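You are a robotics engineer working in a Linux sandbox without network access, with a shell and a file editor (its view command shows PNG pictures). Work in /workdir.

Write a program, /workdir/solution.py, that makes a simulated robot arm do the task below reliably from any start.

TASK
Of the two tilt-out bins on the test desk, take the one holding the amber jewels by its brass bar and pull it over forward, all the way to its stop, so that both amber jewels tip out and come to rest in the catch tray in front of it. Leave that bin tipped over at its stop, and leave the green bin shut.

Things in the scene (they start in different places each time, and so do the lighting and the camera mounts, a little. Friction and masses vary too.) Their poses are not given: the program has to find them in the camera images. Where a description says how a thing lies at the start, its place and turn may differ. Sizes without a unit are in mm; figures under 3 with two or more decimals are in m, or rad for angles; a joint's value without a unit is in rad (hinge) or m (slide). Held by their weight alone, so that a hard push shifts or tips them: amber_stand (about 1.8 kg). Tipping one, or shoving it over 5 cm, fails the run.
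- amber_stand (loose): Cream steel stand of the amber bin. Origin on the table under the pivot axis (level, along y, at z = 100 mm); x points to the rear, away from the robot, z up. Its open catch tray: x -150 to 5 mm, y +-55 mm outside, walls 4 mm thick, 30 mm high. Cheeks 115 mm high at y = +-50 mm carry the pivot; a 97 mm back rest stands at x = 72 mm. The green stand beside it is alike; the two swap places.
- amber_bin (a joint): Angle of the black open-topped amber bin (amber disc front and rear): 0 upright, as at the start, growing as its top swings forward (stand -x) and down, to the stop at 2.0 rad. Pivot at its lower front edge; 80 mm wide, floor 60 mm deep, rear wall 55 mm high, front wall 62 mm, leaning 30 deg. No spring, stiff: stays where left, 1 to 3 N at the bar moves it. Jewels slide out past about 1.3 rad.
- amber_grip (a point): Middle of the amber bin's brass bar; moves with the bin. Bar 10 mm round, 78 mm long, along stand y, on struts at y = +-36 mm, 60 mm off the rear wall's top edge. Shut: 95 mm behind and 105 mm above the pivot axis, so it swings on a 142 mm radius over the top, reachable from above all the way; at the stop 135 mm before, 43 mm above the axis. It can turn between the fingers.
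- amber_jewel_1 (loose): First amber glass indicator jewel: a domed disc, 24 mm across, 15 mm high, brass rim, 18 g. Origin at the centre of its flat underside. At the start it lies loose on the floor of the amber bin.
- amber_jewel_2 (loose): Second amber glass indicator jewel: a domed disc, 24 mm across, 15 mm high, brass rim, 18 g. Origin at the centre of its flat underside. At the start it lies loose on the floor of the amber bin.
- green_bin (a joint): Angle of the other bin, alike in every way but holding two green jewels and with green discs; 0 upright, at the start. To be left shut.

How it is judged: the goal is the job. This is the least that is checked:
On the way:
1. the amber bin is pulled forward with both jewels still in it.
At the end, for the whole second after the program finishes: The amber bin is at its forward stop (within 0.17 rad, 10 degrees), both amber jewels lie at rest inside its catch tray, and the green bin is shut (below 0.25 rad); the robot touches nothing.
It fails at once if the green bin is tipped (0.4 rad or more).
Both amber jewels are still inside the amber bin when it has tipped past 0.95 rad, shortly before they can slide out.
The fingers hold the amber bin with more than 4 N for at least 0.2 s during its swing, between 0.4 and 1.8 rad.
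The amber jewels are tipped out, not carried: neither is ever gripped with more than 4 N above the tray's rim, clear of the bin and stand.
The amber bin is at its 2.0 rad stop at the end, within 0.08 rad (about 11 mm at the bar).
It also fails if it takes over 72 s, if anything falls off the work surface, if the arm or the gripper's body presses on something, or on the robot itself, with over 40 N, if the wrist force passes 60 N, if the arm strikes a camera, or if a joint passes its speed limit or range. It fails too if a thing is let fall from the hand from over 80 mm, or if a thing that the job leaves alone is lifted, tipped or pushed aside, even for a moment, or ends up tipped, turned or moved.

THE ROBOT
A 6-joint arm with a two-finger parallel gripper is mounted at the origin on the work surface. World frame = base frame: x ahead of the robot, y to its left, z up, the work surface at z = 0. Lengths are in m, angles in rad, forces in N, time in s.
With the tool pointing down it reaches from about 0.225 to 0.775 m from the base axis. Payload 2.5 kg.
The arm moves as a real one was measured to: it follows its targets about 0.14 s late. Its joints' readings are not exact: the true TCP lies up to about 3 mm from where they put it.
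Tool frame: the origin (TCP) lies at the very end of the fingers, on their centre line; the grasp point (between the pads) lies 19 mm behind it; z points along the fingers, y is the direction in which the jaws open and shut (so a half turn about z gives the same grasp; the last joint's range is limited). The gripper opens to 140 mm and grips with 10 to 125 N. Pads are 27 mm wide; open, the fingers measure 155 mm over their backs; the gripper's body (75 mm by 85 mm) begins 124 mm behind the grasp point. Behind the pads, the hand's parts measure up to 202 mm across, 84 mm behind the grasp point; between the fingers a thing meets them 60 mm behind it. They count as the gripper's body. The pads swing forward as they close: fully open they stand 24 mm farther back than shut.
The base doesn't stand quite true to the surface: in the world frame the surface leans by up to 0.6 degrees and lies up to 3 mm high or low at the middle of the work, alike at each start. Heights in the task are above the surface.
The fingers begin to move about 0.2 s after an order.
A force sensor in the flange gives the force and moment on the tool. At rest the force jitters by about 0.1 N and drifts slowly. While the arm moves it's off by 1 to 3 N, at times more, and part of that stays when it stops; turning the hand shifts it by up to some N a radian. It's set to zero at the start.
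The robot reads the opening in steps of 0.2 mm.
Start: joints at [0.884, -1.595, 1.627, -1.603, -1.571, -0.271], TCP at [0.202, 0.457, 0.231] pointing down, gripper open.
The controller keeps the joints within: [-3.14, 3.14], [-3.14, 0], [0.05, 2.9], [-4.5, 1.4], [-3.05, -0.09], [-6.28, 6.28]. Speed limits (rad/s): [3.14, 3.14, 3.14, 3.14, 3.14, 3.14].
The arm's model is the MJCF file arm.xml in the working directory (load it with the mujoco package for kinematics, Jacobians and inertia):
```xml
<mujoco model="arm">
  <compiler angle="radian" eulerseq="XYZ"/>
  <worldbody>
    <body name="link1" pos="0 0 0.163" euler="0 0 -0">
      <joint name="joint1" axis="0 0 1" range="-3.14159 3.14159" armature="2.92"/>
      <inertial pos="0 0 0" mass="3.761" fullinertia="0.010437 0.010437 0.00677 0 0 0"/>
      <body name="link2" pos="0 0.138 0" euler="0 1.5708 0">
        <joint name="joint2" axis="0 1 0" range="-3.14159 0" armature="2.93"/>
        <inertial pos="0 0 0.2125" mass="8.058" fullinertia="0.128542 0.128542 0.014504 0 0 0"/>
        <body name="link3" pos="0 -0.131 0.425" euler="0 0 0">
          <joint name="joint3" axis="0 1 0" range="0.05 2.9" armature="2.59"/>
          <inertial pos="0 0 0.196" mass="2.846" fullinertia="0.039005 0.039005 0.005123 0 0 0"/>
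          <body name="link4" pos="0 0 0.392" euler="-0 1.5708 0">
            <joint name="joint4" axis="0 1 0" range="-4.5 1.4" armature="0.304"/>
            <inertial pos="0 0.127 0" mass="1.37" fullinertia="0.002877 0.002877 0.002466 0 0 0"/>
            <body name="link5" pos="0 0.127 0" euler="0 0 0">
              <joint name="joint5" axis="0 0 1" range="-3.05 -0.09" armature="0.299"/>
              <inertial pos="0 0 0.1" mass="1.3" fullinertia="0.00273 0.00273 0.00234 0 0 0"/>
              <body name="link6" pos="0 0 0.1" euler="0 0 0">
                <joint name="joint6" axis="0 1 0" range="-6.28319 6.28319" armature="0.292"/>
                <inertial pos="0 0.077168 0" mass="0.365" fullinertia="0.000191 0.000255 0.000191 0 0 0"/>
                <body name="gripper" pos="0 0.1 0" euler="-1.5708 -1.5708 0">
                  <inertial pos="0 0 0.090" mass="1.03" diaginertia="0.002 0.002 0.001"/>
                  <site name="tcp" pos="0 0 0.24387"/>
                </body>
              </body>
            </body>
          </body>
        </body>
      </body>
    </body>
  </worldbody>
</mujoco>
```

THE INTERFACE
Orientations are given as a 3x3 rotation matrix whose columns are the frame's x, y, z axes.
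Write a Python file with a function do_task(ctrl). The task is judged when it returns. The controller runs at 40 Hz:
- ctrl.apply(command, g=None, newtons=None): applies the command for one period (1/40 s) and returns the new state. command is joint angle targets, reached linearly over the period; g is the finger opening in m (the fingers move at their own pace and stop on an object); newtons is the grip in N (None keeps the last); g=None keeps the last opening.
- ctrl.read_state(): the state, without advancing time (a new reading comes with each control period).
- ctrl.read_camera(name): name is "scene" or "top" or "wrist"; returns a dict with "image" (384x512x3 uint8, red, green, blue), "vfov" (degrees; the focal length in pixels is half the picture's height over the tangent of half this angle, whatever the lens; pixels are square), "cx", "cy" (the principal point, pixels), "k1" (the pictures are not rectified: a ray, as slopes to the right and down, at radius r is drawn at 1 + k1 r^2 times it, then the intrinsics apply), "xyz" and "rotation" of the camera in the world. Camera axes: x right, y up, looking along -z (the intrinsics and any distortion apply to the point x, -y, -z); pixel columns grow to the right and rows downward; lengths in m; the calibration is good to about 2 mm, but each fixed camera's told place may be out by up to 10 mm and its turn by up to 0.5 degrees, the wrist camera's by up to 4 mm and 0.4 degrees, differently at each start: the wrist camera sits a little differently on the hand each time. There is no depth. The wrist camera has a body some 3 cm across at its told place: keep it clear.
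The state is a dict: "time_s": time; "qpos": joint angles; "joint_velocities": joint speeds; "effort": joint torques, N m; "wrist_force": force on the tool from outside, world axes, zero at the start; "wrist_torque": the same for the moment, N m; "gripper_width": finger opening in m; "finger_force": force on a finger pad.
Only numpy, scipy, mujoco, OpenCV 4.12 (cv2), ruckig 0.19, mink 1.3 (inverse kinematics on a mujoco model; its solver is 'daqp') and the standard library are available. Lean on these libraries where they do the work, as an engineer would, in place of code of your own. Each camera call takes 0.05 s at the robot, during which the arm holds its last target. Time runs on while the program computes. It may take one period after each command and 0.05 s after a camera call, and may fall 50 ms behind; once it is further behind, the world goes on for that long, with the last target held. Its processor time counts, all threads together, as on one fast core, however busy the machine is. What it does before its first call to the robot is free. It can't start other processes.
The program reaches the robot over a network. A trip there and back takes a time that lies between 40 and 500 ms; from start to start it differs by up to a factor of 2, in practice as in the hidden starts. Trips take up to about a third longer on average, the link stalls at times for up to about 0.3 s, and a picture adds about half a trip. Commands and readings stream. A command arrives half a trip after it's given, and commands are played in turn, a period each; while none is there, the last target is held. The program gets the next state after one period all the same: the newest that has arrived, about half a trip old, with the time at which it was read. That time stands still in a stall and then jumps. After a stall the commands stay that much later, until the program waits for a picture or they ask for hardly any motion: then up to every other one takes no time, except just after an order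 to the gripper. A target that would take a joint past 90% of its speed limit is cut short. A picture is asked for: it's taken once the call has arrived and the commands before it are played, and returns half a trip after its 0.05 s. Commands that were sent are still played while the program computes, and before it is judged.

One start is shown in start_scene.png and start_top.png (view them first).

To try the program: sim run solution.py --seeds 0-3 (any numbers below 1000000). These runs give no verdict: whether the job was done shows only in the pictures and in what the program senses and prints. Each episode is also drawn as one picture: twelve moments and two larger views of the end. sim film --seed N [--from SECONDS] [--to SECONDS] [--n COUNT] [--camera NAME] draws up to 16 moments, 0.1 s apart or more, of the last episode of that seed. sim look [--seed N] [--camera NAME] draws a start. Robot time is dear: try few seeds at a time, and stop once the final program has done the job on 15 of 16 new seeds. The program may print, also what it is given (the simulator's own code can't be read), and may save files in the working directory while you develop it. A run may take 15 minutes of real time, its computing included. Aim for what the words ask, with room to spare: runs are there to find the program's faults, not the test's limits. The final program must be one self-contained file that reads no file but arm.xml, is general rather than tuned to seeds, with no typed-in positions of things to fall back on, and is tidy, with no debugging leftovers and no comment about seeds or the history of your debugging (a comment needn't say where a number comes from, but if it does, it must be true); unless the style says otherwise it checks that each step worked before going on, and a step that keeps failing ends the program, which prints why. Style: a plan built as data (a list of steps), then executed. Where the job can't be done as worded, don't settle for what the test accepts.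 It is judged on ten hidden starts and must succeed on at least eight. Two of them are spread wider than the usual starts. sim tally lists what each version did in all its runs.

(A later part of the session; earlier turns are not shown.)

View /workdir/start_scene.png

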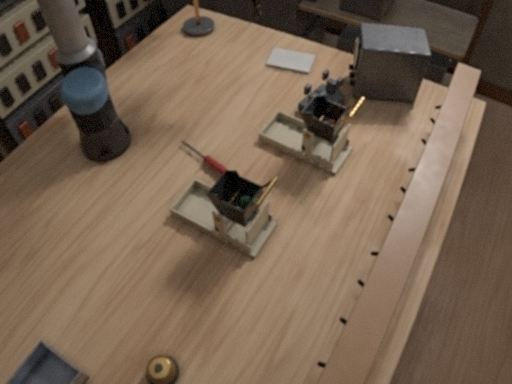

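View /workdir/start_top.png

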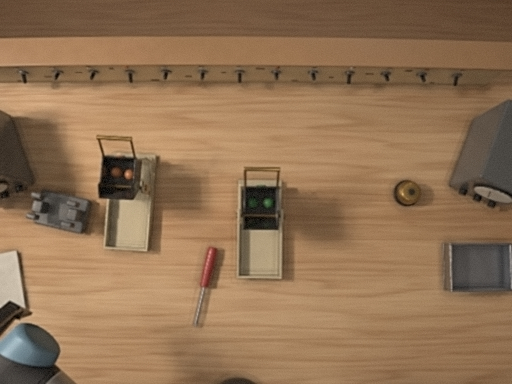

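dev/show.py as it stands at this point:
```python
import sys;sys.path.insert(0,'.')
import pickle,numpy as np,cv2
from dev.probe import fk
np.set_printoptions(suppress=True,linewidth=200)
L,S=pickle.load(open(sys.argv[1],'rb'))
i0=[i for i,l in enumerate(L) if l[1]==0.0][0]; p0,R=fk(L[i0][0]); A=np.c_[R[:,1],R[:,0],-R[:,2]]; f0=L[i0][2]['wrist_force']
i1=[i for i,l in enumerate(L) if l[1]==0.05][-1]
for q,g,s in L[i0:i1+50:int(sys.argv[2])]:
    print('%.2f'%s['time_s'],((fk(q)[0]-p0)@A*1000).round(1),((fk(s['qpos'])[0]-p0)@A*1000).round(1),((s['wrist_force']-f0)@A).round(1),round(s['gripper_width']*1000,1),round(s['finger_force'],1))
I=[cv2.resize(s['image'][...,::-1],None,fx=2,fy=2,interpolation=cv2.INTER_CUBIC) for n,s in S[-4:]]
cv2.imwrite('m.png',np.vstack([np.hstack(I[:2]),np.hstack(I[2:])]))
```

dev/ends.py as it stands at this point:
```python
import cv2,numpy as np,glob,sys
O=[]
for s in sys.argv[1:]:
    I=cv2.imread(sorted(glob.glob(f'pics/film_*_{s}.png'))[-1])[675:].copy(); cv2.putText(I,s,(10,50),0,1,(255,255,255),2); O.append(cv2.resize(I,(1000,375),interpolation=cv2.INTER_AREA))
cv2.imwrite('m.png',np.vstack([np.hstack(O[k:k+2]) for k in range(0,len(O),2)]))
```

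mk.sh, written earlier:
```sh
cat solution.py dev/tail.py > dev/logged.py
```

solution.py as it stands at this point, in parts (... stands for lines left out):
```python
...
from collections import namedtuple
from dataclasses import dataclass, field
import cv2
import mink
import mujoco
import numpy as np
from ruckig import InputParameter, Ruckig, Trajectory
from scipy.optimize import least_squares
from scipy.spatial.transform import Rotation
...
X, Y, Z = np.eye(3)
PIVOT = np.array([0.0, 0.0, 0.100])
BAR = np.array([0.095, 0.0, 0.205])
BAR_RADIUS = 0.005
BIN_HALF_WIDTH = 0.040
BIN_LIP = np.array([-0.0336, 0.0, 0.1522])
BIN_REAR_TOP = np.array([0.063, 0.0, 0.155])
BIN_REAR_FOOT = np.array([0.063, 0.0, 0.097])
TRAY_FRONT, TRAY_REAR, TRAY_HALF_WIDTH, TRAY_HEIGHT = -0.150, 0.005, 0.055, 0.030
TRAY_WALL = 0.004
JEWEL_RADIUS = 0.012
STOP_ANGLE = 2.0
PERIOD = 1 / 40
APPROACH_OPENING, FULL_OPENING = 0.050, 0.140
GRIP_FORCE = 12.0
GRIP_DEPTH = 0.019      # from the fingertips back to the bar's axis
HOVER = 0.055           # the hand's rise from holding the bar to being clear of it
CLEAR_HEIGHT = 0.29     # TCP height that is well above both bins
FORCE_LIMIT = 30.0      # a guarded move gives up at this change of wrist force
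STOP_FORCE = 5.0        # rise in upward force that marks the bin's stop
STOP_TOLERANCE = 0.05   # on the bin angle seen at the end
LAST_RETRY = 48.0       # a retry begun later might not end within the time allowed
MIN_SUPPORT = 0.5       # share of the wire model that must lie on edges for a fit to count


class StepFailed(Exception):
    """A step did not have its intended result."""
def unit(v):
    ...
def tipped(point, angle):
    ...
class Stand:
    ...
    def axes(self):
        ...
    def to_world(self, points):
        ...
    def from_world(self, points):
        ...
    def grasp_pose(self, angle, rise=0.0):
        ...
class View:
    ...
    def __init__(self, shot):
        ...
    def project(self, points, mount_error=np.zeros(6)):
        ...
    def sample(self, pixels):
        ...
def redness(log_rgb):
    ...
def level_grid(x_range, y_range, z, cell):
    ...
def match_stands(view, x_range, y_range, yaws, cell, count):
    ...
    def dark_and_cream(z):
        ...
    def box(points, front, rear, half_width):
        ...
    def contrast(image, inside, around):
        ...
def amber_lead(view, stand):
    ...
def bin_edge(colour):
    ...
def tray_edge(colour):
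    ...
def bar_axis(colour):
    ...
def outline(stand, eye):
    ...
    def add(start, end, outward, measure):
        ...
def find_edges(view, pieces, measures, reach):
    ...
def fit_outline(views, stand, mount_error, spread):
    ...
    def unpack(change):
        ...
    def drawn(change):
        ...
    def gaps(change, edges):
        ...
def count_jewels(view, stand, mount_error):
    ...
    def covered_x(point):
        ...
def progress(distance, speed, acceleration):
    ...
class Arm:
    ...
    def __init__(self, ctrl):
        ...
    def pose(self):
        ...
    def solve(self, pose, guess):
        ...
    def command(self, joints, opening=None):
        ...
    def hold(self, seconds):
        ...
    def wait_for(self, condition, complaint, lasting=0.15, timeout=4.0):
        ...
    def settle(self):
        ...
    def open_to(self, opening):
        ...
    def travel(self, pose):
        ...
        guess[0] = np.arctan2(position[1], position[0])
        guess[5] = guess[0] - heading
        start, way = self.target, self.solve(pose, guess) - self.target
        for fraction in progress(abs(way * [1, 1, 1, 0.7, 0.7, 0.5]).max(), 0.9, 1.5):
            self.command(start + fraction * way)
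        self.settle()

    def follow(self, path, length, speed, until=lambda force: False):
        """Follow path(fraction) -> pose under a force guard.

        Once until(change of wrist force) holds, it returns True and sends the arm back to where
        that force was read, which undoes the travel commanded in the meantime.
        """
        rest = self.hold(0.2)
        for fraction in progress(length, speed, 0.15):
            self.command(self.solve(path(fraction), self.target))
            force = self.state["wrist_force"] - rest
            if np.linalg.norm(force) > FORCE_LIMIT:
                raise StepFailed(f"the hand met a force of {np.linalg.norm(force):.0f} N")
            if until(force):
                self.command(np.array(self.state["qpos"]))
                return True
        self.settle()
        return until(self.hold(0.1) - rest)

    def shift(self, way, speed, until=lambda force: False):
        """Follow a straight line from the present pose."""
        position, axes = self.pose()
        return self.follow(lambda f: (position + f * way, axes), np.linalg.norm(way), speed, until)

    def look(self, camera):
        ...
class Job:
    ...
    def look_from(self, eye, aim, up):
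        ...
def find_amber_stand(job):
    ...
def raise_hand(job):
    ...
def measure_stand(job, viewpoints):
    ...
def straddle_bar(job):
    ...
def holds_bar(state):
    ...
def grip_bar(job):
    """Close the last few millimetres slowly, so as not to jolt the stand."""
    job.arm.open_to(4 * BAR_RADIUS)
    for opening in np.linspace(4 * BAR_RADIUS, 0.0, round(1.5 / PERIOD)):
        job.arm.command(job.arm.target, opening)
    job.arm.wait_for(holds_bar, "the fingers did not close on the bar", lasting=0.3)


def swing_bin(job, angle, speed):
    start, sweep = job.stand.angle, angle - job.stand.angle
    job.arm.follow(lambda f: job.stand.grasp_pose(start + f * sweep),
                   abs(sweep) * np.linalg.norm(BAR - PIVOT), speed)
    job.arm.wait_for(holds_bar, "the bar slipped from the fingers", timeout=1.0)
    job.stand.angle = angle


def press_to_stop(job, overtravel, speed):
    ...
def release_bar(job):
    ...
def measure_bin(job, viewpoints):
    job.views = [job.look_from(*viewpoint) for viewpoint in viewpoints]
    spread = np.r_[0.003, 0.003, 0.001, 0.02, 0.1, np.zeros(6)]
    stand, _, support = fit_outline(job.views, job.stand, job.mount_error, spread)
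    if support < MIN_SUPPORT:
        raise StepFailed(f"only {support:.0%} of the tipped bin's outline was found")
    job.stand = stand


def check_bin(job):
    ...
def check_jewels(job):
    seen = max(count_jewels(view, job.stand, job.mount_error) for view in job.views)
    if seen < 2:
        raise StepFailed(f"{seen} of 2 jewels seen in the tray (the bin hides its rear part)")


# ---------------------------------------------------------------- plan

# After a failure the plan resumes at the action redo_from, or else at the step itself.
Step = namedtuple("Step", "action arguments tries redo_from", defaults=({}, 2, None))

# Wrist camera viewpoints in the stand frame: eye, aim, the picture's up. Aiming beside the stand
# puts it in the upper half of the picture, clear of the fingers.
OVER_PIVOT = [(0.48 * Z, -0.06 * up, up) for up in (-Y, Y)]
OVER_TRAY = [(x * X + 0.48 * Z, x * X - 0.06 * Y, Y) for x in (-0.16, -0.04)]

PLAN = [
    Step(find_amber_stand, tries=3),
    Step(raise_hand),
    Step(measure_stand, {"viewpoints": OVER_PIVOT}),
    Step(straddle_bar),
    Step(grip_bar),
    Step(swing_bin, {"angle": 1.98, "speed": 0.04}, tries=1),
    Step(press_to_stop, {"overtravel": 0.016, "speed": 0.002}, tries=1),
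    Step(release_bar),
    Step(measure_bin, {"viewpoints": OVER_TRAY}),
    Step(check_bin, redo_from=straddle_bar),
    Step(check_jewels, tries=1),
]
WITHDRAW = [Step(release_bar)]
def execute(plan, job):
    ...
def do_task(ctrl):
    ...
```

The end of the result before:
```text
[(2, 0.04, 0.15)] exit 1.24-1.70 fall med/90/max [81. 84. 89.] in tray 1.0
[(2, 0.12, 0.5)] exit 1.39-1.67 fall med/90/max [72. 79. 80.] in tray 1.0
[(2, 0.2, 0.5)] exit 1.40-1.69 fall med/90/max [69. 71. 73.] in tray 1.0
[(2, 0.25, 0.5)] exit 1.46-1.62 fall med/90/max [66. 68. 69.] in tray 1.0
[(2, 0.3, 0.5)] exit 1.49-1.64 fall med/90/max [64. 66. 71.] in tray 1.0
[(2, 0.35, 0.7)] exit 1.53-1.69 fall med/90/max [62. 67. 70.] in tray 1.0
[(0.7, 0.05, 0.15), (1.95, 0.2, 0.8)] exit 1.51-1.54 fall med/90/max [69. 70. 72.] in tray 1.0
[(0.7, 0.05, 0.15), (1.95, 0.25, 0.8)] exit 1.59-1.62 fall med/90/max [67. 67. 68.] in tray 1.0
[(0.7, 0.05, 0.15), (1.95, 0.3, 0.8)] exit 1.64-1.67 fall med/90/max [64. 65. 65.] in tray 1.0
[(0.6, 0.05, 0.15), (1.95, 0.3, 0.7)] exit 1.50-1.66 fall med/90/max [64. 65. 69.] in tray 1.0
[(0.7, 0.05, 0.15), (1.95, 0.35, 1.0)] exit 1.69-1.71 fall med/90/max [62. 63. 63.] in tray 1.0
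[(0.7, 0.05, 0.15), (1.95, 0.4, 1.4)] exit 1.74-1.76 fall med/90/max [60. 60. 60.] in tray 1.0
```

```bash
cd /workdir; python - <<'E'
s=open('solution.py').read()
def rep(a,b):
    global s
    assert a in s,a; s=s.replace(a,b)
rep("def follow(self, path, length, speed, until","def follow(self, path, length, speed, acceleration=0.15, until")
rep("progress(length, speed, 0.15)","progress(length, speed, acceleration)")
rep("np.linalg.norm(way), speed, until)","np.linalg.norm(way), speed, until=until)")
rep("def swing_bin(job, angle, speed):","def swing_bin(job, angle, speed, acceleration):")
rep("np.linalg.norm(BAR - PIVOT), speed)","np.linalg.norm(BAR - PIVOT), speed, acceleration)")
rep('''    Step(swing_bin, {"angle": 1.98, "speed": 0.04}, tries=1),
''','''    # Tilt gently so that the jewels gather at the front wall, then pour briskly so that the lip
    # is already low when they pass it.
    Step(swing_bin, {"angle": 0.75, "speed": 0.05, "acceleration": 0.15}, tries=1),
    Step(swing_bin, {"angle": 1.96, "speed": 0.25, "acceleration": 0.8}, tries=1),
''')
open('solution.py','w').write(s)
E
sh dev/mk.sh; for s in 111 115 113; do sim run dev/logged.py --seeds $s; sim tally | tail -1; done | tee dev/out.txt; F=$(grep -o 'dev/log_.*pkl' dev/out.txt); for f in $F; do python dev/show.py $f 5 | sed -n 26,46p; echo; done; python dev/t2.py $F
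```

View /workdir/m.png

```text
seed 111: ran (40.98 s, 0.53 s of it while the program computed)
  peaks (forces smoothed over 0.04 s; joint_speed as a share of its limit): {'wrist_N': 14.44, 'joint_speed': 0.56}
  printed:
    Done: the amber bin is seen at 2.01 rad, both jewels in its tray.
    dev/log_58298.pkl
seed 111 drawn, picture: /workdir/pics/film_22_111.png
1 run
The program as it stands hasn't run.
seed 115: ran (40.21 s, 0.53 s of it while the program computed)
  peaks (forces smoothed over 0.04 s; joint_speed as a share of its limit): {'wrist_N': 12.48, 'joint_speed': 0.57}
  printed:
    Done: the amber bin is seen at 2.00 rad, both jewels in its tray.
    dev/log_43432.pkl
seed 115 drawn, picture: /workdir/pics/film_23_115.png
1 run
The program as it stands hasn't run.
seed 113: ran (41.28 s, 0.55 s of it while the program computed)
  peaks (forces smoothed over 0.04 s; joint_speed as a share of its limit): {'wrist_N': 14.35, 'joint_speed': 0.56}
  printed:
    Done: the amber bin is seen at 2.01 rad, both jewels in its tray.
    dev/log_93526.pkl
seed 113 drawn, picture: /workdir/pics/film_24_113.png
1 run
The program as it stands hasn't run.
20.18 [-97.1   0.   36.6] [-79.2   0.7  36.4] [6.4 4.8 2.4] 9.2 12.0
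20.34 [-97.1   0.   36.6] [-87.    0.6  36.9] [5.6 3.5 4. ] 9.2 12.2
20.48 [-97.1   0.   36.6] [-92.6   0.7  37.1] [5.8 4.5 2.7] 9.2 12.1
20.61 [-97.1   0.   36.6] [-95.4   0.7  37.1] [6.3 4.1 3.1] 9.2 12.1
20.73 [-97.1   0.   36.6] [-96.4   0.7  37.1] [5.8 3.9 2.6] 9.2 12.1
20.87 [-97.1   0.   36.6] [-96.6   0.7  37.1] [5.8 4.4 2.6] 9.2 12.1
20.95 [-97.1   0.   36.6] [-96.6   0.7  37.1] [6.  4.4 2.8] 9.2 12.1
21.09 [-97.1   0.   36.6] [-96.6   0.7  37.1] [5.9 4.4 2.7] 9.2 12.1
21.25 [-97.1   0.   36.6] [-96.6   0.6  37.1] [5.9 4.4 2.7] 9.2 12.1
21.35 [-97.1   0.   36.6] [-96.6   0.7  37.2] [6.  4.4 2.7] 9.2 12.1
21.50 [-98.6  -0.   36.5] [-96.6   0.7  37.1] [5.8 4.3 2.6] 9.2 12.1
21.58 [-108.8   -0.    35.9] [-96.6   0.7  37.1] [5.7 4.2 2.8] 9.2 12.1
21.72 [-130.7   -0.    32. ] [-96.6   0.7  37.1] [5.9 4.3 2.7] 9.2 12.1
21.87 [-158.7   -0.    21.5] [-97.1   0.7  37.1] [6.5 4.5 2.6] 9.2 12.2
22.00 [-184.6   -0.     4.6] [-101.3    0.6   36.8] [6.  4.1 3.4] 9.2 12.2
22.12 [-206.2   -0.   -17.3] [-113.1    0.6   35.5] [6.8 4.5 1.8] 9.2 12.2
22.24 [-220.5   -0.   -39.3] [-134.5    0.4   30.6] [4.7 3.3 1. ] 9.2 12.2
22.36 [-226.7   -0.   -53. ] [-158.8    0.5   20.7] [ 4.1  4.9 -0.2] 9.2 12.5
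22.48 [-228.2   -0.   -56.9] [-183.9    0.5    3.9] [3.9 4.6 1.2] 9.2 12.9
22.61 [-228.2   -0.   -56.9] [-205.     0.5  -17.6] [0.8 3.3 3.6] 9.2 13.3
22.74 [-228.2   -0.   -56.9] [-219.7    0.5  -39.4] [1.5 4.  1.1] 9.2 13.4

19.83 [-97.    0.   36.6] [-84.1   0.5  36.5] [2.1 4.1 2.6] 9.2 12.0
19.96 [-97.1  -0.   36.6] [-89.8   0.5  36.8] [1.5 4.4 2.6] 9.2 12.2
20.10 [-97.1  -0.   36.6] [-94.3   0.5  36.9] [2.3 3.5 3. ] 9.2 12.1
20.23 [-97.1  -0.   36.6] [-96.    0.5  36.9] [1.3 4.1 2.9] 9.2 12.1
20.35 [-97.1  -0.   36.6] [-96.5   0.5  36.9] [1.3 3.7 3.1] 9.2 12.1
20.47 [-97.1  -0.   36.6] [-96.5   0.5  36.9] [1.6 3.8 3. ] 9.2 12.1
20.60 [-97.1  -0.   36.6] [-96.5   0.5  36.9] [1.6 3.7 3. ] 9.2 12.1
20.62 [-97.1  -0.   36.6] [-96.5   0.5  36.9] [1.6 3.8 3.2] 9.2 12.1
20.83 [-97.1  -0.   36.6] [-96.5   0.5  36.9] [1.7 3.9 3.2] 9.2 12.1
20.97 [-97.1  -0.   36.6] [-96.5   0.5  36.9] [1.6 3.8 3.2] 9.2 12.1
21.09 [-97.8   0.   36.6] [-96.5   0.5  36.9] [1.9 3.9 3.3] 9.2 12.1
21.23 [-105.8    0.    36.2] [-96.5   0.5  36.9] [1.6 3.8 3.2] 9.2 12.1
21.33 [-125.5   -0.    33.3] [-96.5   0.5  36.8] [1.6 3.9 3.2] 9.2 12.1
21.48 [-153.1   -0.    24.1] [-97.9   0.5  36.8] [2.4 3.6 3.4] 9.2 12.2
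21.60 [-179.7   -0.     8.5] [-105.8    0.5   36.2] [3.4 4.9 2.6] 9.2 12.2
21.71 [-202.3   -0.   -12.6] [-121.1    0.4   33.8] [1.1 3.5 2. ] 9.2 12.2
21.85 [-218.3   -0.   -35.4] [-149.8    0.    24.7] [1.7 3.7 1.1] 9.2 12.5
21.94 [-226.     0.   -51.2] [-169.2   -0.1   14.4] [1.  3.2 0.5] 9.2 12.8
22.10 [-228.1    0.   -56.6] [-198.8   -0.2  -10.4] [-1.   3.4  2.7] 9.2 13.4
22.17 [-228.2   -0.   -56.9] [-207.1   -0.   -20. ] [1.2 1.5 0.3] 9.2 13.3
22.34 [-228.2   -0.   -56.9] [-221.8    0.1  -43.3] [-0.9  1.1 -0. ] 9.2 13.6

20.48 [-97.    0.   36.6] [-79.6   0.5  36.3] [6.5 3.5 2.1] 9.2 12.0
20.64 [-97.1   0.   36.6] [-87.4   0.5  36.9] [6.9 3.3 1.7] 9.2 12.1
20.77 [-97.1   0.   36.6] [-92.3   0.5  37.1] [6.2 3.4 1.2] 9.2 12.0
20.90 [-97.1   0.   36.6] [-95.4   0.5  37.1] [6.7 3.7 0.7] 9.2 12.0
21.02 [-97.1   0.   36.6] [-96.4   0.5  37. ] [6.8 3.3 1. ] 9.2 12.0
21.13 [-97.1   0.   36.6] [-96.6   0.5  37.1] [6.5 3.5 0.8] 9.2 12.0
21.27 [-97.1   0.   36.6] [-96.6   0.5  37. ] [6.5 3.5 0.9] 9.2 12.0
21.38 [-97.1   0.   36.6] [-96.6   0.5  37. ] [6.7 3.8 1. ] 9.2 12.0
21.49 [-97.1   0.   36.6] [-96.6   0.5  37. ] [6.6 3.5 0.9] 9.2 12.0
21.62 [-97.1   0.   36.6] [-96.6   0.5  37. ] [6.6 3.5 1. ] 9.2 12.0
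21.76 [-97.4  -0.   36.6] [-96.6   0.5  37. ] [6.6 3.5 1. ] 9.2 12.0
21.85 [-103.3   -0.    36.3] [-96.6   0.5  37.1] [6.6 3.6 1. ] 9.2 12.0
22.01 [-120.6   -0.    34.3] [-96.6   0.5  37. ] [6.6 3.6 1. ] 9.2 12.0
22.14 [-147.4   -0.    26.5] [-96.8   0.5  37.1] [6.7 3.9 1.2] 9.2 12.0
22.27 [-174.7   -0.    12. ] [-99.7   0.5  36.8] [6.7 4.2 1. ] 9.2 12.1
22.38 [-198.2   -0.    -8. ] [-107.9    0.4   36.1] [6.9 3.1 0.4] 9.2 12.0
22.52 [-215.8   -0.   -31.1] [-127.3    0.4   32.7] [7.4 2.4 1.2] 9.2 12.1
22.65 [-225.    -0.   -48.8] [-153.5    0.4   23.3] [5.9 4.3 0.7] 9.2 12.4
22.75 [-227.9   -0.   -56.2] [-174.2    0.5   11.3] [4.4 2.7 1.2] 9.2 12.7
22.88 [-228.2   -0.   -56.9] [-198.6    0.5  -10.1] [1.8 2.4 0.4] 9.2 13.2
22.95 [-228.2   -0.   -56.9] [-208.4    0.4  -22. ] [2.5 3.9 2.3] 9.2 13.3

dev/log_58298.pkl [ 0.5211  0.2062 -0.0002] coarse err [0.0011 0.0142] -0.005 [ 0.0009  0.0032  0.0003 -0.0038  0.0016  0.0002] lead 0.42 sup 1.00 0.57 ang 2.008 2.008 [0.0008 0.0002 0.0002] [1, 2]
dev/log_43432.pkl [ 0.523  -0.2696 -0.0036] coarse err [ 0.003  -0.0016] 0.000 [ 0.0018 -0.0006  0.0012 -0.0052  0.     -0.    ] lead 0.42 sup 1.00 0.90 ang 1.997 1.990 [ 0.0003 -0.0005 -0.0017] [2, 2]
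dev/log_93526.pkl [0.5269 0.1918 0.0001] coarse err [-0.0051 -0.0042] -0.006 [ 0.0018 -0.0019 -0.0002 -0.0013  0.0069  0.0002] lead 0.41 sup 1.00 1.00 ang 2.006 2.004 [ 0.0011 -0.0006  0.0001] [0, 2]
```

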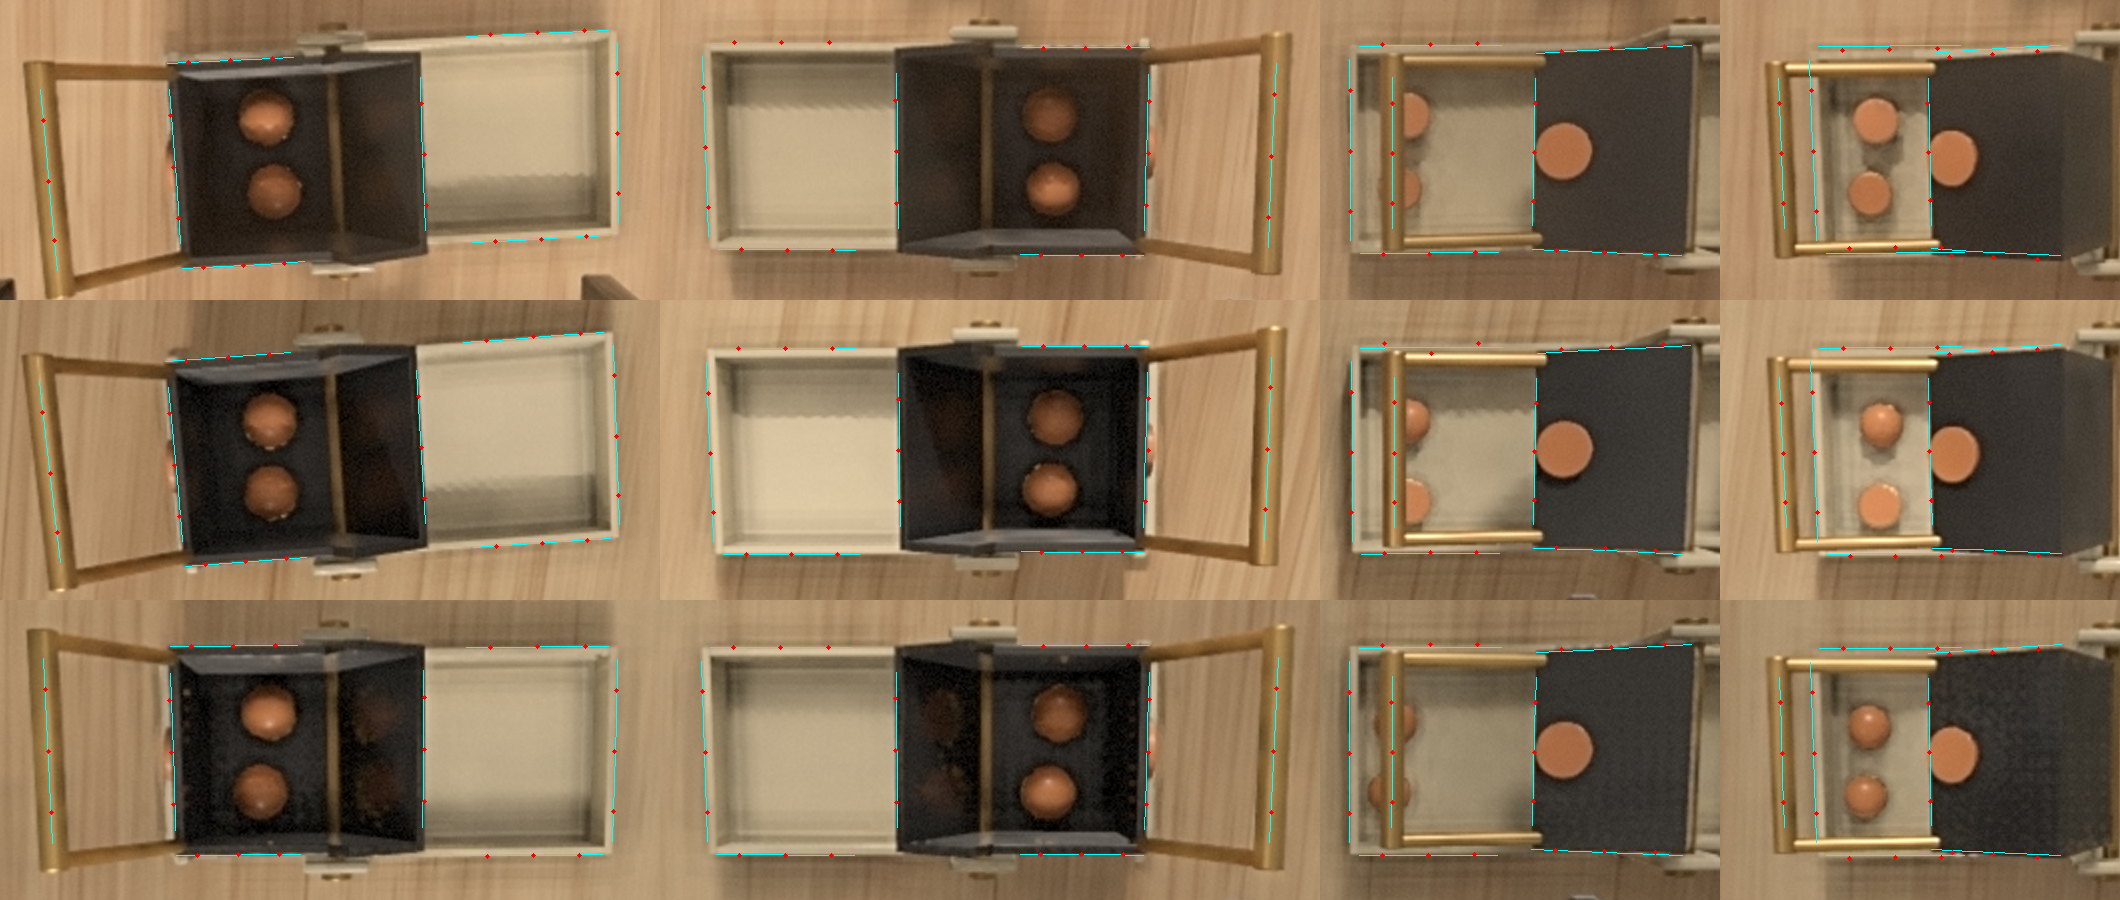

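```bash
cd /workdir; sim tally | tail -3; python - <<'E'
s=open('solution.py').read()
def rep(a,b):
    global s
    assert a in s,a; s=s.replace(a,b)
rep("angle - job.stand.angle\n","angle - job.stand.angle\n    if sweep <= 0:\n        return\n")
rep("0.02, 0.1, np.zeros(6)]","0.02, 0.1, np.zeros(5), 0.007]")
open('solution.py','w').write(s)
E
sed -i 's/0.1, np.zeros(6)\]/0.1, np.zeros(5), .007]/' dev/t2.py; python dev/t2.py dev/log_*.pkl | sed 's/.*lead//'; sim film --seed 113 --from 22.4 --to 23.5 --n 12 --camera wrist > dev/o; cp $(grep -o '/workdir/pics/.*png' dev/o) f.png
```

View /workdir/f.png

```text
version 5, solution.py: 12 runs, on seeds 104-115; peak wrist force 18 N, highest fall 95 mm, largest shift of a thing to be left alone 0 mm
version 6, dev/logged.py: 3 runs, on seeds 111,113,115; peak wrist force 14 N, highest fall 54 mm, largest shift of a thing to be left alone 0 mm
The program as it stands hasn't run.
 0.43 sup 1.00 0.81 ang 2.030 2.030 [ 0.0059 -0.0052 -0.0001] [2, 1]
 0.39 sup 0.96 0.81 ang 2.021 2.019 [ 0.0014 -0.0039 -0.0005] [2, 2]
 0.42 sup 1.00 1.00 ang 2.012 2.012 [ 0.0016 -0.0024 -0.0001] [2, 2]
 0.42 sup 1.00 1.00 ang 2.019 2.021 [ 0.002  -0.0027  0.0015] [1, 2]
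 0.44 sup 1.00 1.00 ang 2.022 2.020 [ 0.0024 -0.0025  0.0016] [2, 2]
 0.42 sup 1.00 0.95 ang 2.020 2.022 [ 0.0023 -0.002   0.0011] [2, 0]
 0.41 sup 1.00 1.00 ang 2.009 2.009 [ 0.0018 -0.0022  0.0005] [0, 2]
```

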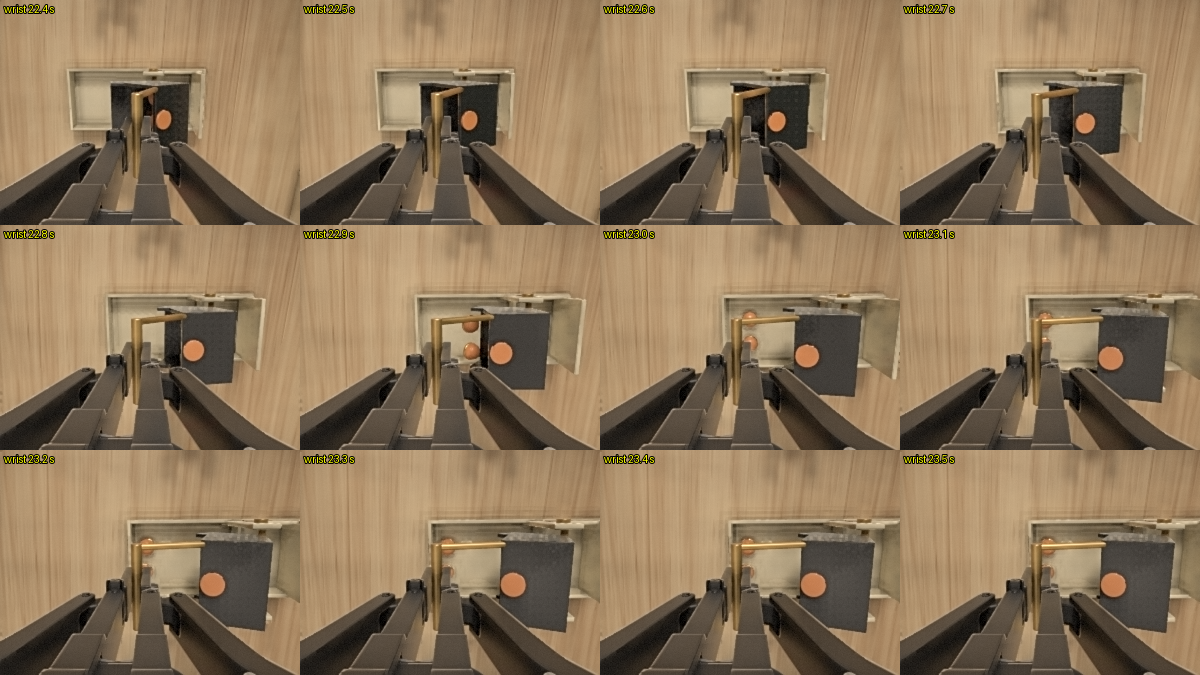

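```bash
cd /workdir; sed -i 's/^STOP_TOLERANCE = 0.05/STOP_TOLERANCE = 0.03/' solution.py; grep -n "sweep <= 0\|^STOP_TOL\|0.007" solution.py; sim run solution.py --seeds 200-203 | grep -v drawn; sim run solution.py --seeds 204-207 | grep -v drawn; sim tally | tail -1; python dev/ends.py $(seq 200 207)
```

View /workdir/m.png

```text
43:STOP_TOLERANCE = 0.03   # on the bin angle seen at the end
489:    if sweep <= 0:
513:    spread = np.r_[0.003, 0.003, 0.001, 0.02, 0.1, np.zeros(5), 0.007]
seed 200: ran (42.85 s, 0.52 s of it while the program computed)
  peaks (forces smoothed over 0.04 s; joint_speed as a share of its limit): {'wrist_N': 15.57, 'joint_speed': 0.57}
  printed:
    Done: the amber bin is seen at 2.01 rad, both jewels in its tray.
seed 201: ran (39.03 s, 0.52 s of it while the program computed)
  peaks (forces smoothed over 0.04 s; joint_speed as a share of its limit): {'wrist_N': 13.24, 'joint_speed': 0.57}
  printed:
    Done: the amber bin is seen at 2.02 rad, both jewels in its tray.
seed 202: ran (41.9 s, 0.52 s of it while the program computed)
  peaks (forces smoothed over 0.04 s; joint_speed as a share of its limit): {'wrist_N': 17.18, 'joint_speed': 0.56}
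  printed:
    Done: the amber bin is seen at 2.01 rad, both jewels in its tray.
seed 203: ran (41.43 s, 0.48 s of it while the program computed)
  peaks (forces smoothed over 0.04 s; joint_speed as a share of its limit): {'wrist_N': 15.35, 'joint_speed': 0.57}
  printed:
    Done: the amber bin is seen at 2.01 rad, both jewels in its tray.
4 run
seed 204: ran (43.43 s, 0.48 s of it while the program computed)
  peaks (forces smoothed over 0.04 s; joint_speed as a share of its limit): {'wrist_N': 15.95, 'joint_speed': 0.57}
  printed:
    Done: the amber bin is seen at 2.01 rad, both jewels in its tray.
seed 205: ran (41.49 s, 0.49 s of it while the program computed)
  peaks (forces smoothed over 0.04 s; joint_speed as a share of its limit): {'wrist_N': 13.49, 'joint_speed': 0.57}
  printed:
    Done: the amber bin is seen at 2.02 rad, both jewels in its tray.
seed 206: ran (41.44 s, 0.48 s of it while the program computed)
  peaks (forces smoothed over 0.04 s; joint_speed as a share of its limit): {'wrist_N': 13.94, 'joint_speed': 0.57}
  printed:
    Done: the amber bin is seen at 2.02 rad, both jewels in its tray.
seed 207: ran (40.3 s, 0.49 s of it while the program computed)
  peaks (forces smoothed over 0.04 s; joint_speed as a share of its limit): {'wrist_N': 14.24, 'joint_speed': 0.57}
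  printed:
    Done: the amber bin is seen at 2.01 rad, both jewels in its tray.
4 run
version 7, solution.py as it stands: 8 runs, on seeds 200-207; peak wrist force 17 N, highest fall 60 mm, largest shift of a thing to be left alone 0 mm
```

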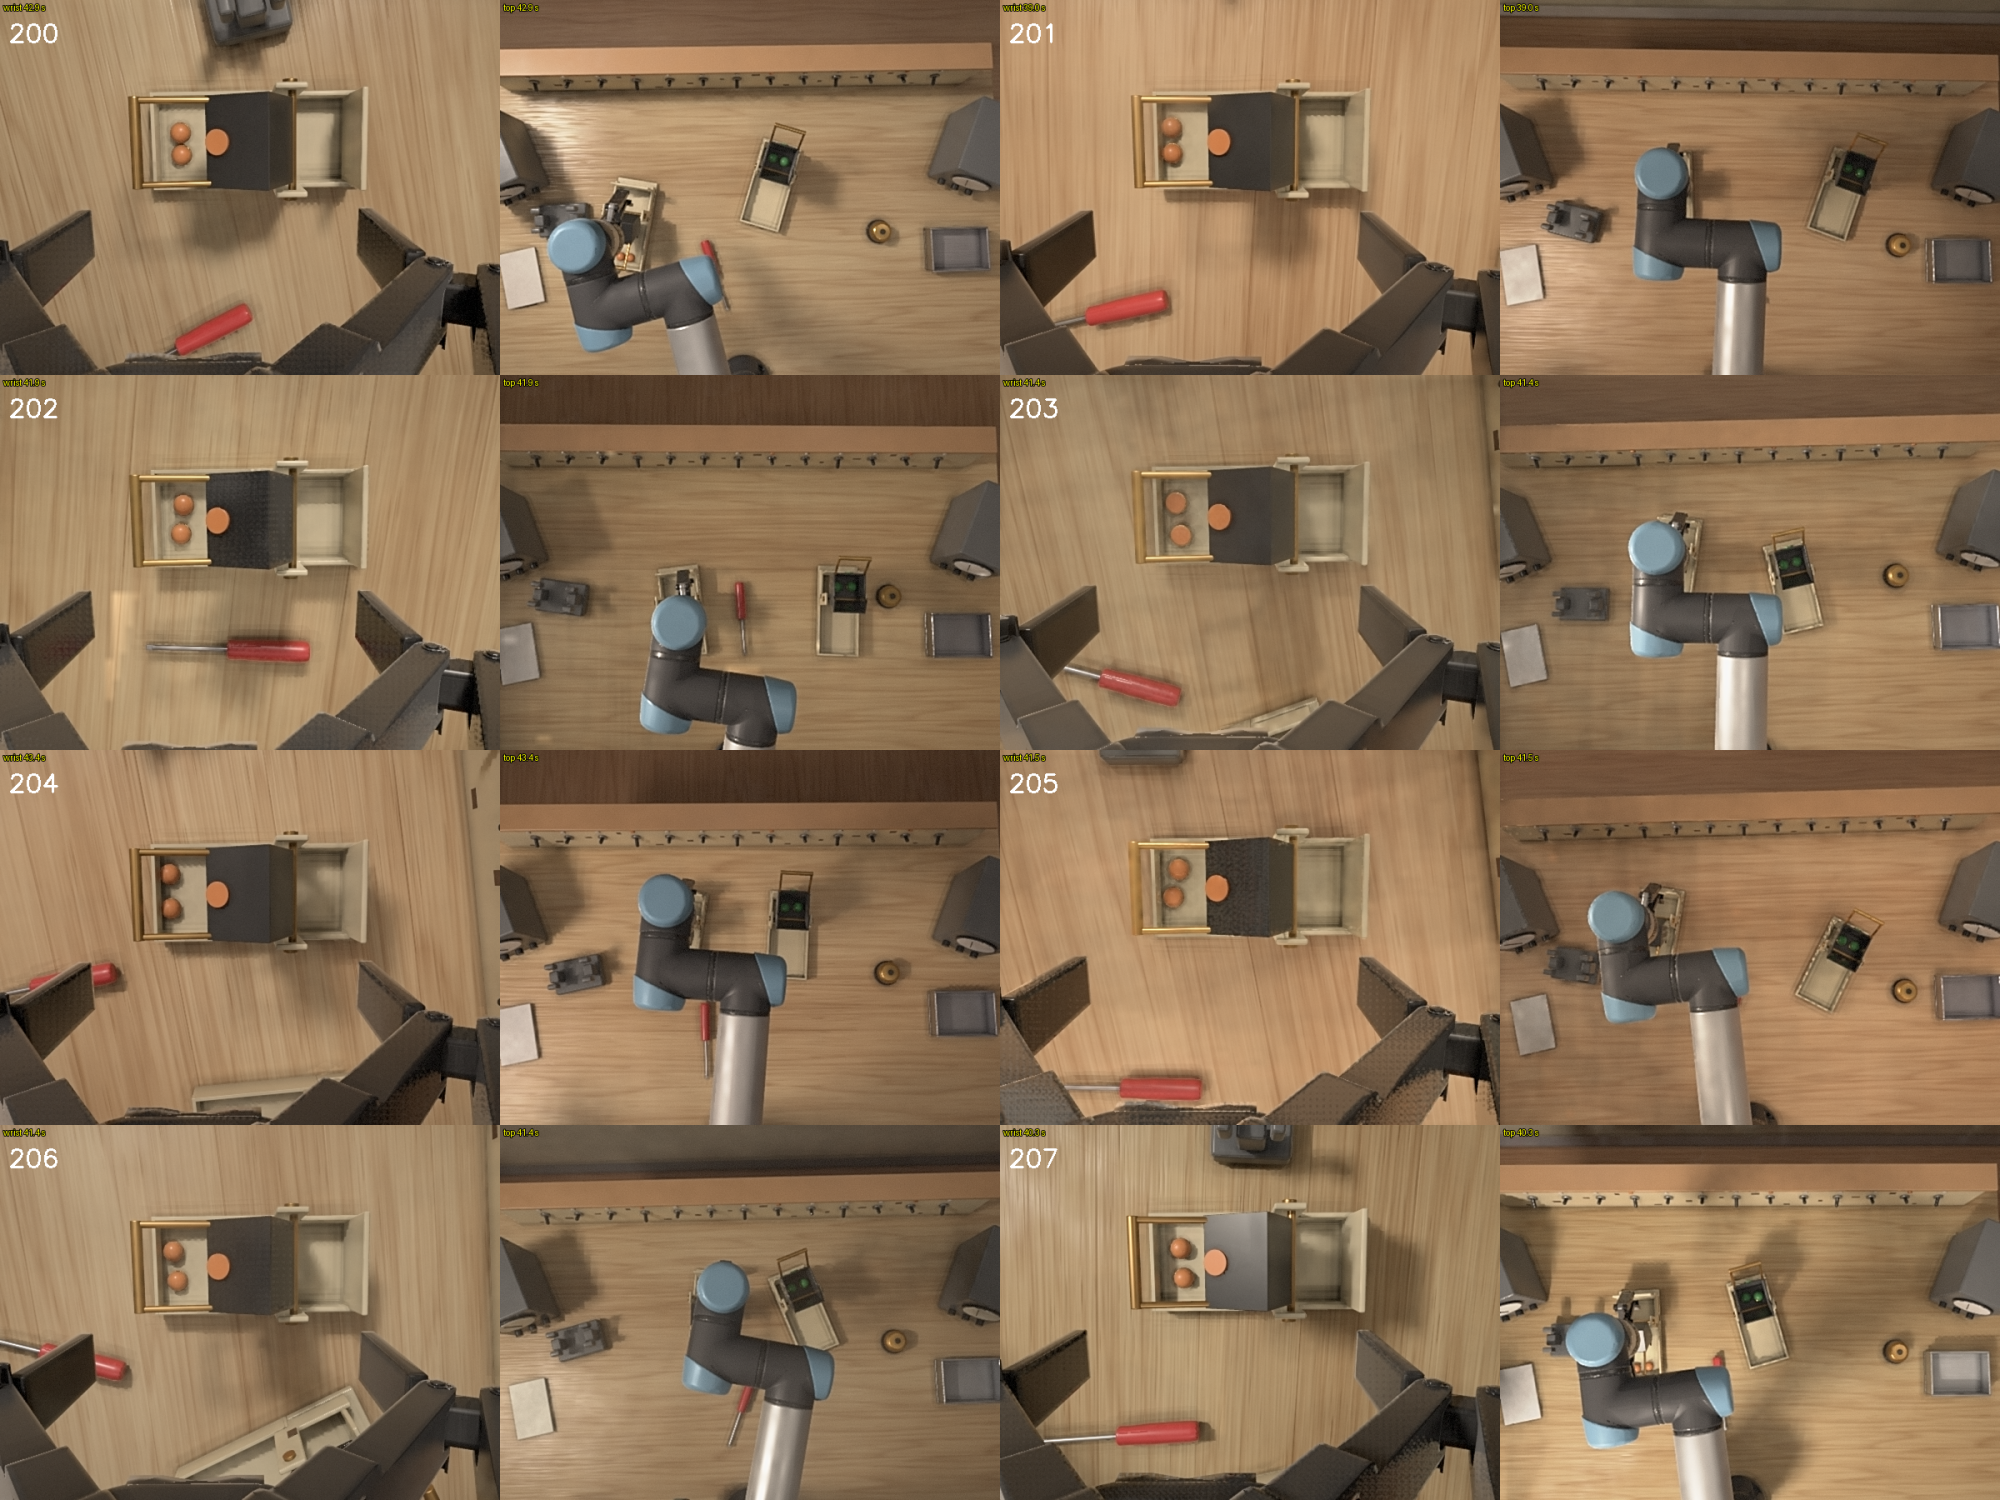

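```bash
cd /workdir; sim run solution.py --seeds 208-211 | grep -v drawn; sim run solution.py --seeds 212-215 | grep -v drawn; sim tally; python dev/ends.py $(seq 208 215); grep -n "DEV\|seed\|pickle\|open(" solution.py
```

View /workdir/m.png

```text
seed 208: ran (40.1 s, 0.48 s of it while the program computed)
  peaks (forces smoothed over 0.04 s; joint_speed as a share of its limit): {'wrist_N': 13.41, 'joint_speed': 0.57}
  printed:
    Done: the amber bin is seen at 2.01 rad, both jewels in its tray.
seed 209: ran (41.84 s, 0.49 s of it while the program computed)
  peaks (forces smoothed over 0.04 s; joint_speed as a share of its limit): {'wrist_N': 16.68, 'joint_speed': 0.57}
  printed:
    Done: the amber bin is seen at 2.01 rad, both jewels in its tray.
seed 210: ran (38.91 s, 0.51 s of it while the program computed)
  peaks (forces smoothed over 0.04 s; joint_speed as a share of its limit): {'wrist_N': 13.65, 'joint_speed': 0.56}
  printed:
    Done: the amber bin is seen at 2.02 rad, both jewels in its tray.
seed 211: ran (41.1 s, 0.5 s of it while the program computed)
  peaks (forces smoothed over 0.04 s; joint_speed as a share of its limit): {'wrist_N': 13.48, 'joint_speed': 0.57}
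  printed:
    Done: the amber bin is seen at 2.01 rad, both jewels in its tray.
4 run
seed 212: ran (39.92 s, 0.53 s of it while the program computed)
  peaks (forces smoothed over 0.04 s; joint_speed as a share of its limit): {'wrist_N': 12.59, 'joint_speed': 0.56}
  printed:
    Done: the amber bin is seen at 2.01 rad, both jewels in its tray.
seed 213: ran (41.42 s, 0.52 s of it while the program computed)
  peaks (forces smoothed over 0.04 s; joint_speed as a share of its limit): {'wrist_N': 15.51, 'joint_speed': 0.57}
  printed:
    Done: the amber bin is seen at 2.01 rad, both jewels in its tray.
seed 214: ran (40.14 s, 0.47 s of it while the program computed)
  peaks (forces smoothed over 0.04 s; joint_speed as a share of its limit): {'wrist_N': 14.83, 'joint_speed': 0.57}
  printed:
    Done: the amber bin is seen at 2.01 rad, both jewels in its tray.
seed 215: ran (38.78 s, 0.5 s of it while the program computed)
  peaks (forces smoothed over 0.04 s; joint_speed as a share of its limit): {'wrist_N': 12.7, 'joint_speed': 0.57}
  printed:
    Done: the amber bin is seen at 2.01 rad, both jewels in its tray.
4 run
version 1, dev/probe.py: 1 runs, on seeds 1; peak wrist force 1 N, highest fall 0 mm, largest shift of a thing to be left alone 0 mm
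version 2, dev/logged.py: 1 runs, on seeds 6; peak wrist force 33 N, highest fall 52 mm, largest shift of a thing to be left alone 0 mm
version 3, dev/logged.py: 3 runs, on seeds 1,8,23; peak wrist force 17 N, highest fall 81 mm, largest shift of a thing to be left alone 0 mm
version 4, solution.py: 4 runs, on seeds 100-103; peak wrist force 17 N, highest fall 75 mm, largest shift of a thing to be left alone 0 mm
version 5, solution.py: 12 runs, on seeds 104-115; peak wrist force 18 N, highest fall 95 mm, largest shift of a thing to be left alone 0 mm
version 6, dev/logged.py: 3 runs, on seeds 111,113,115; peak wrist force 14 N, highest fall 54 mm, largest shift of a thing to be left alone 0 mm
version 7, solution.py as it stands: 16 runs, on seeds 200-215; peak wrist force 17 N, highest fall 60 mm, largest shift of a thing to be left alone 0 mm
```

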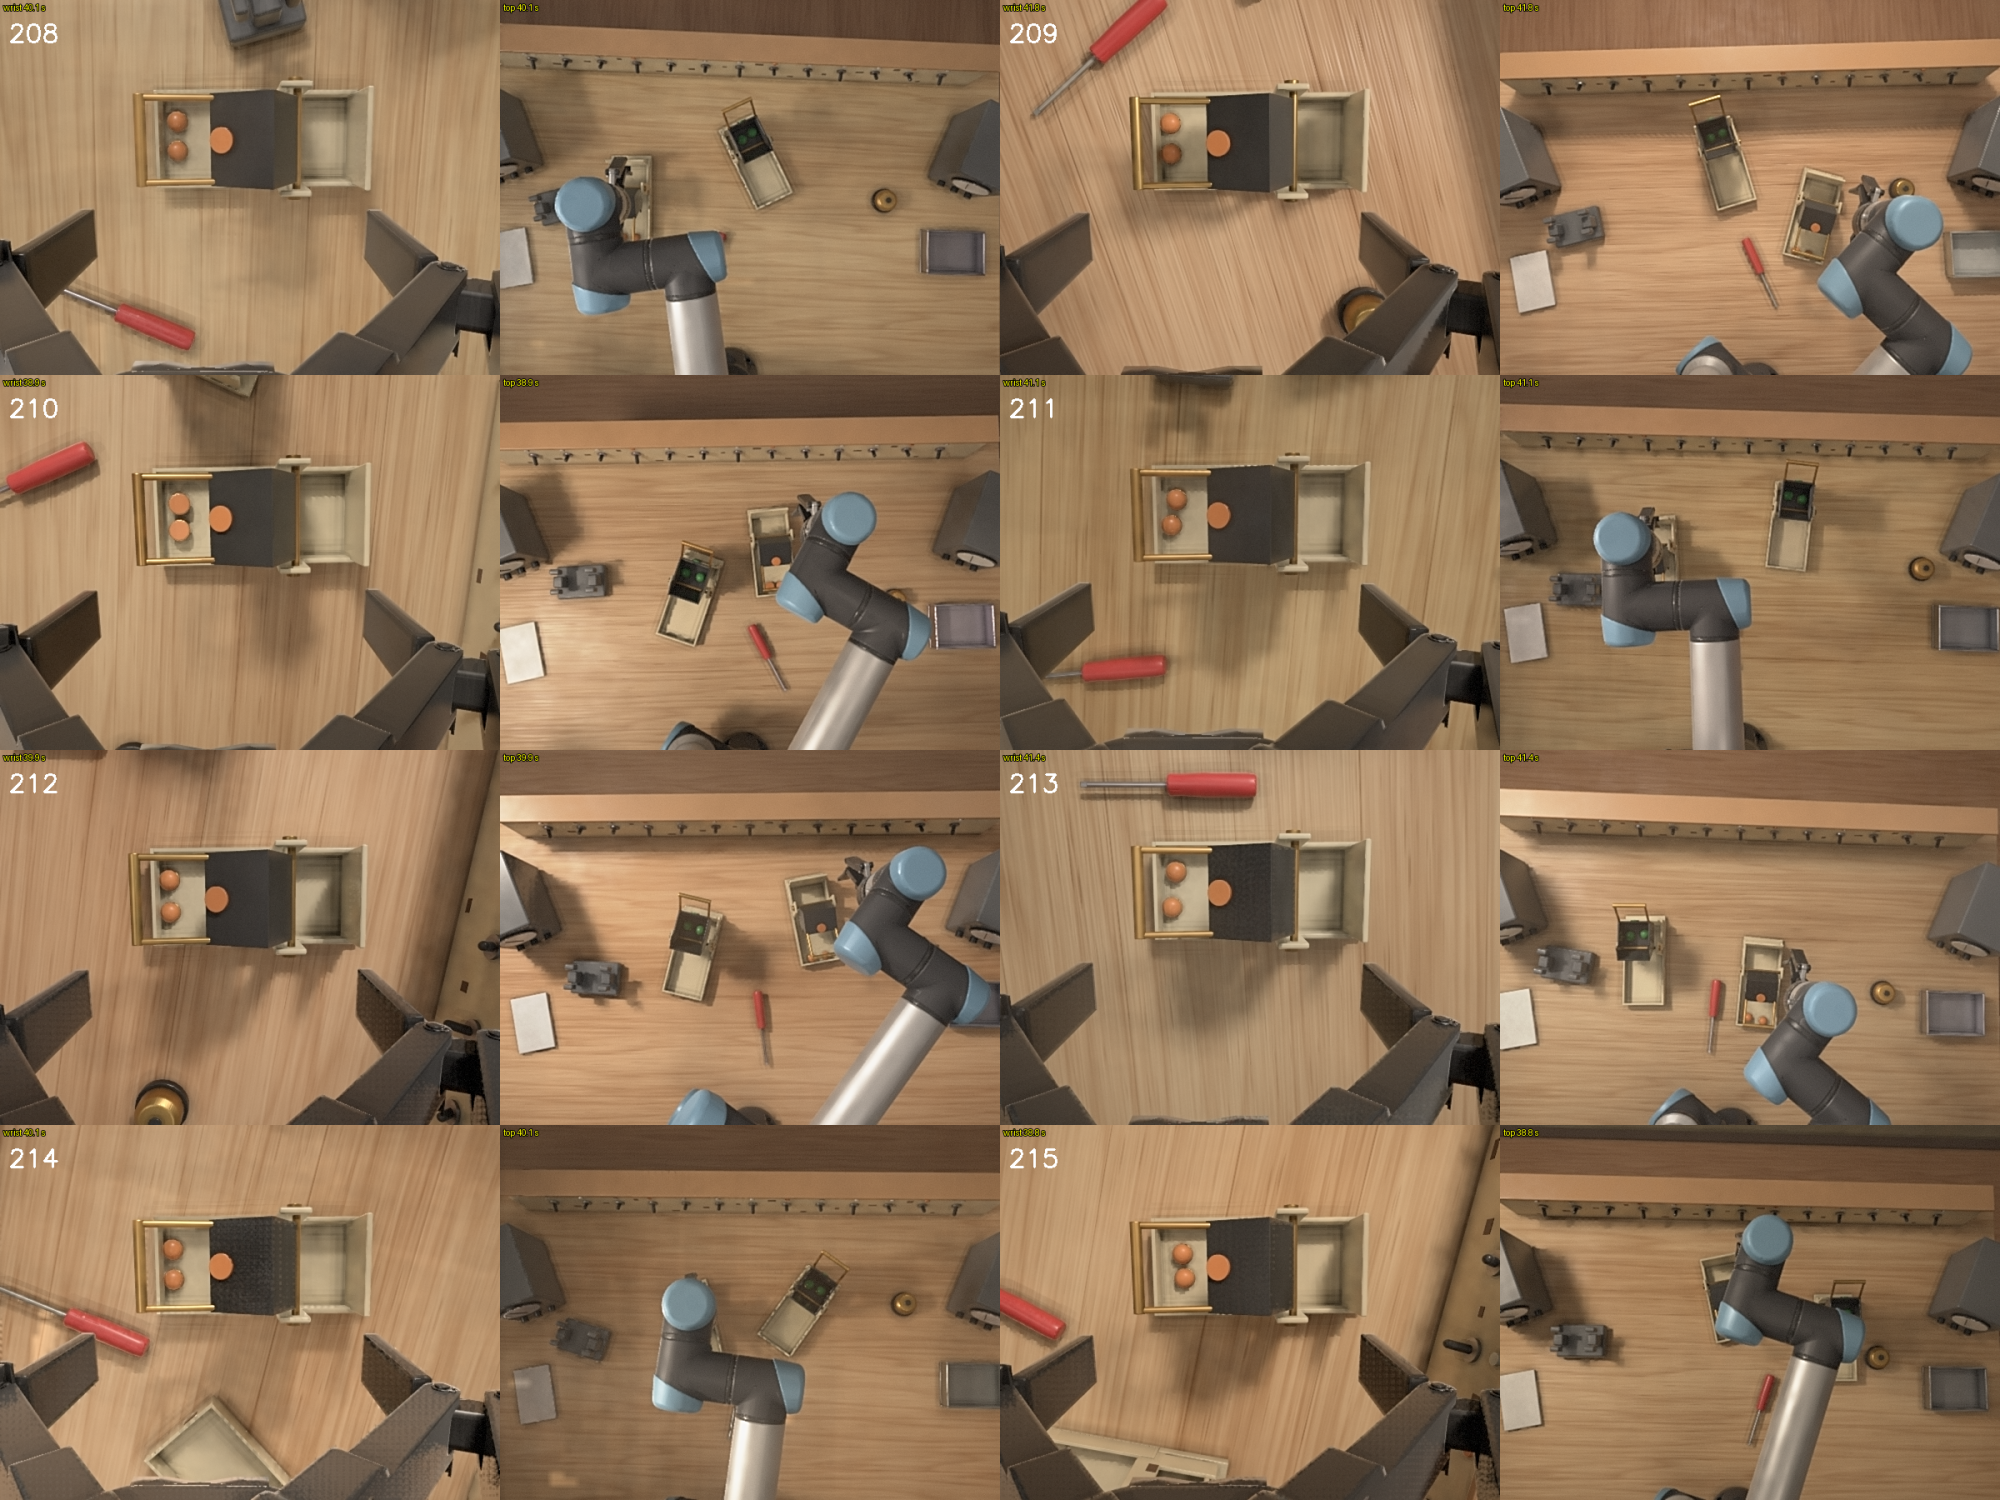

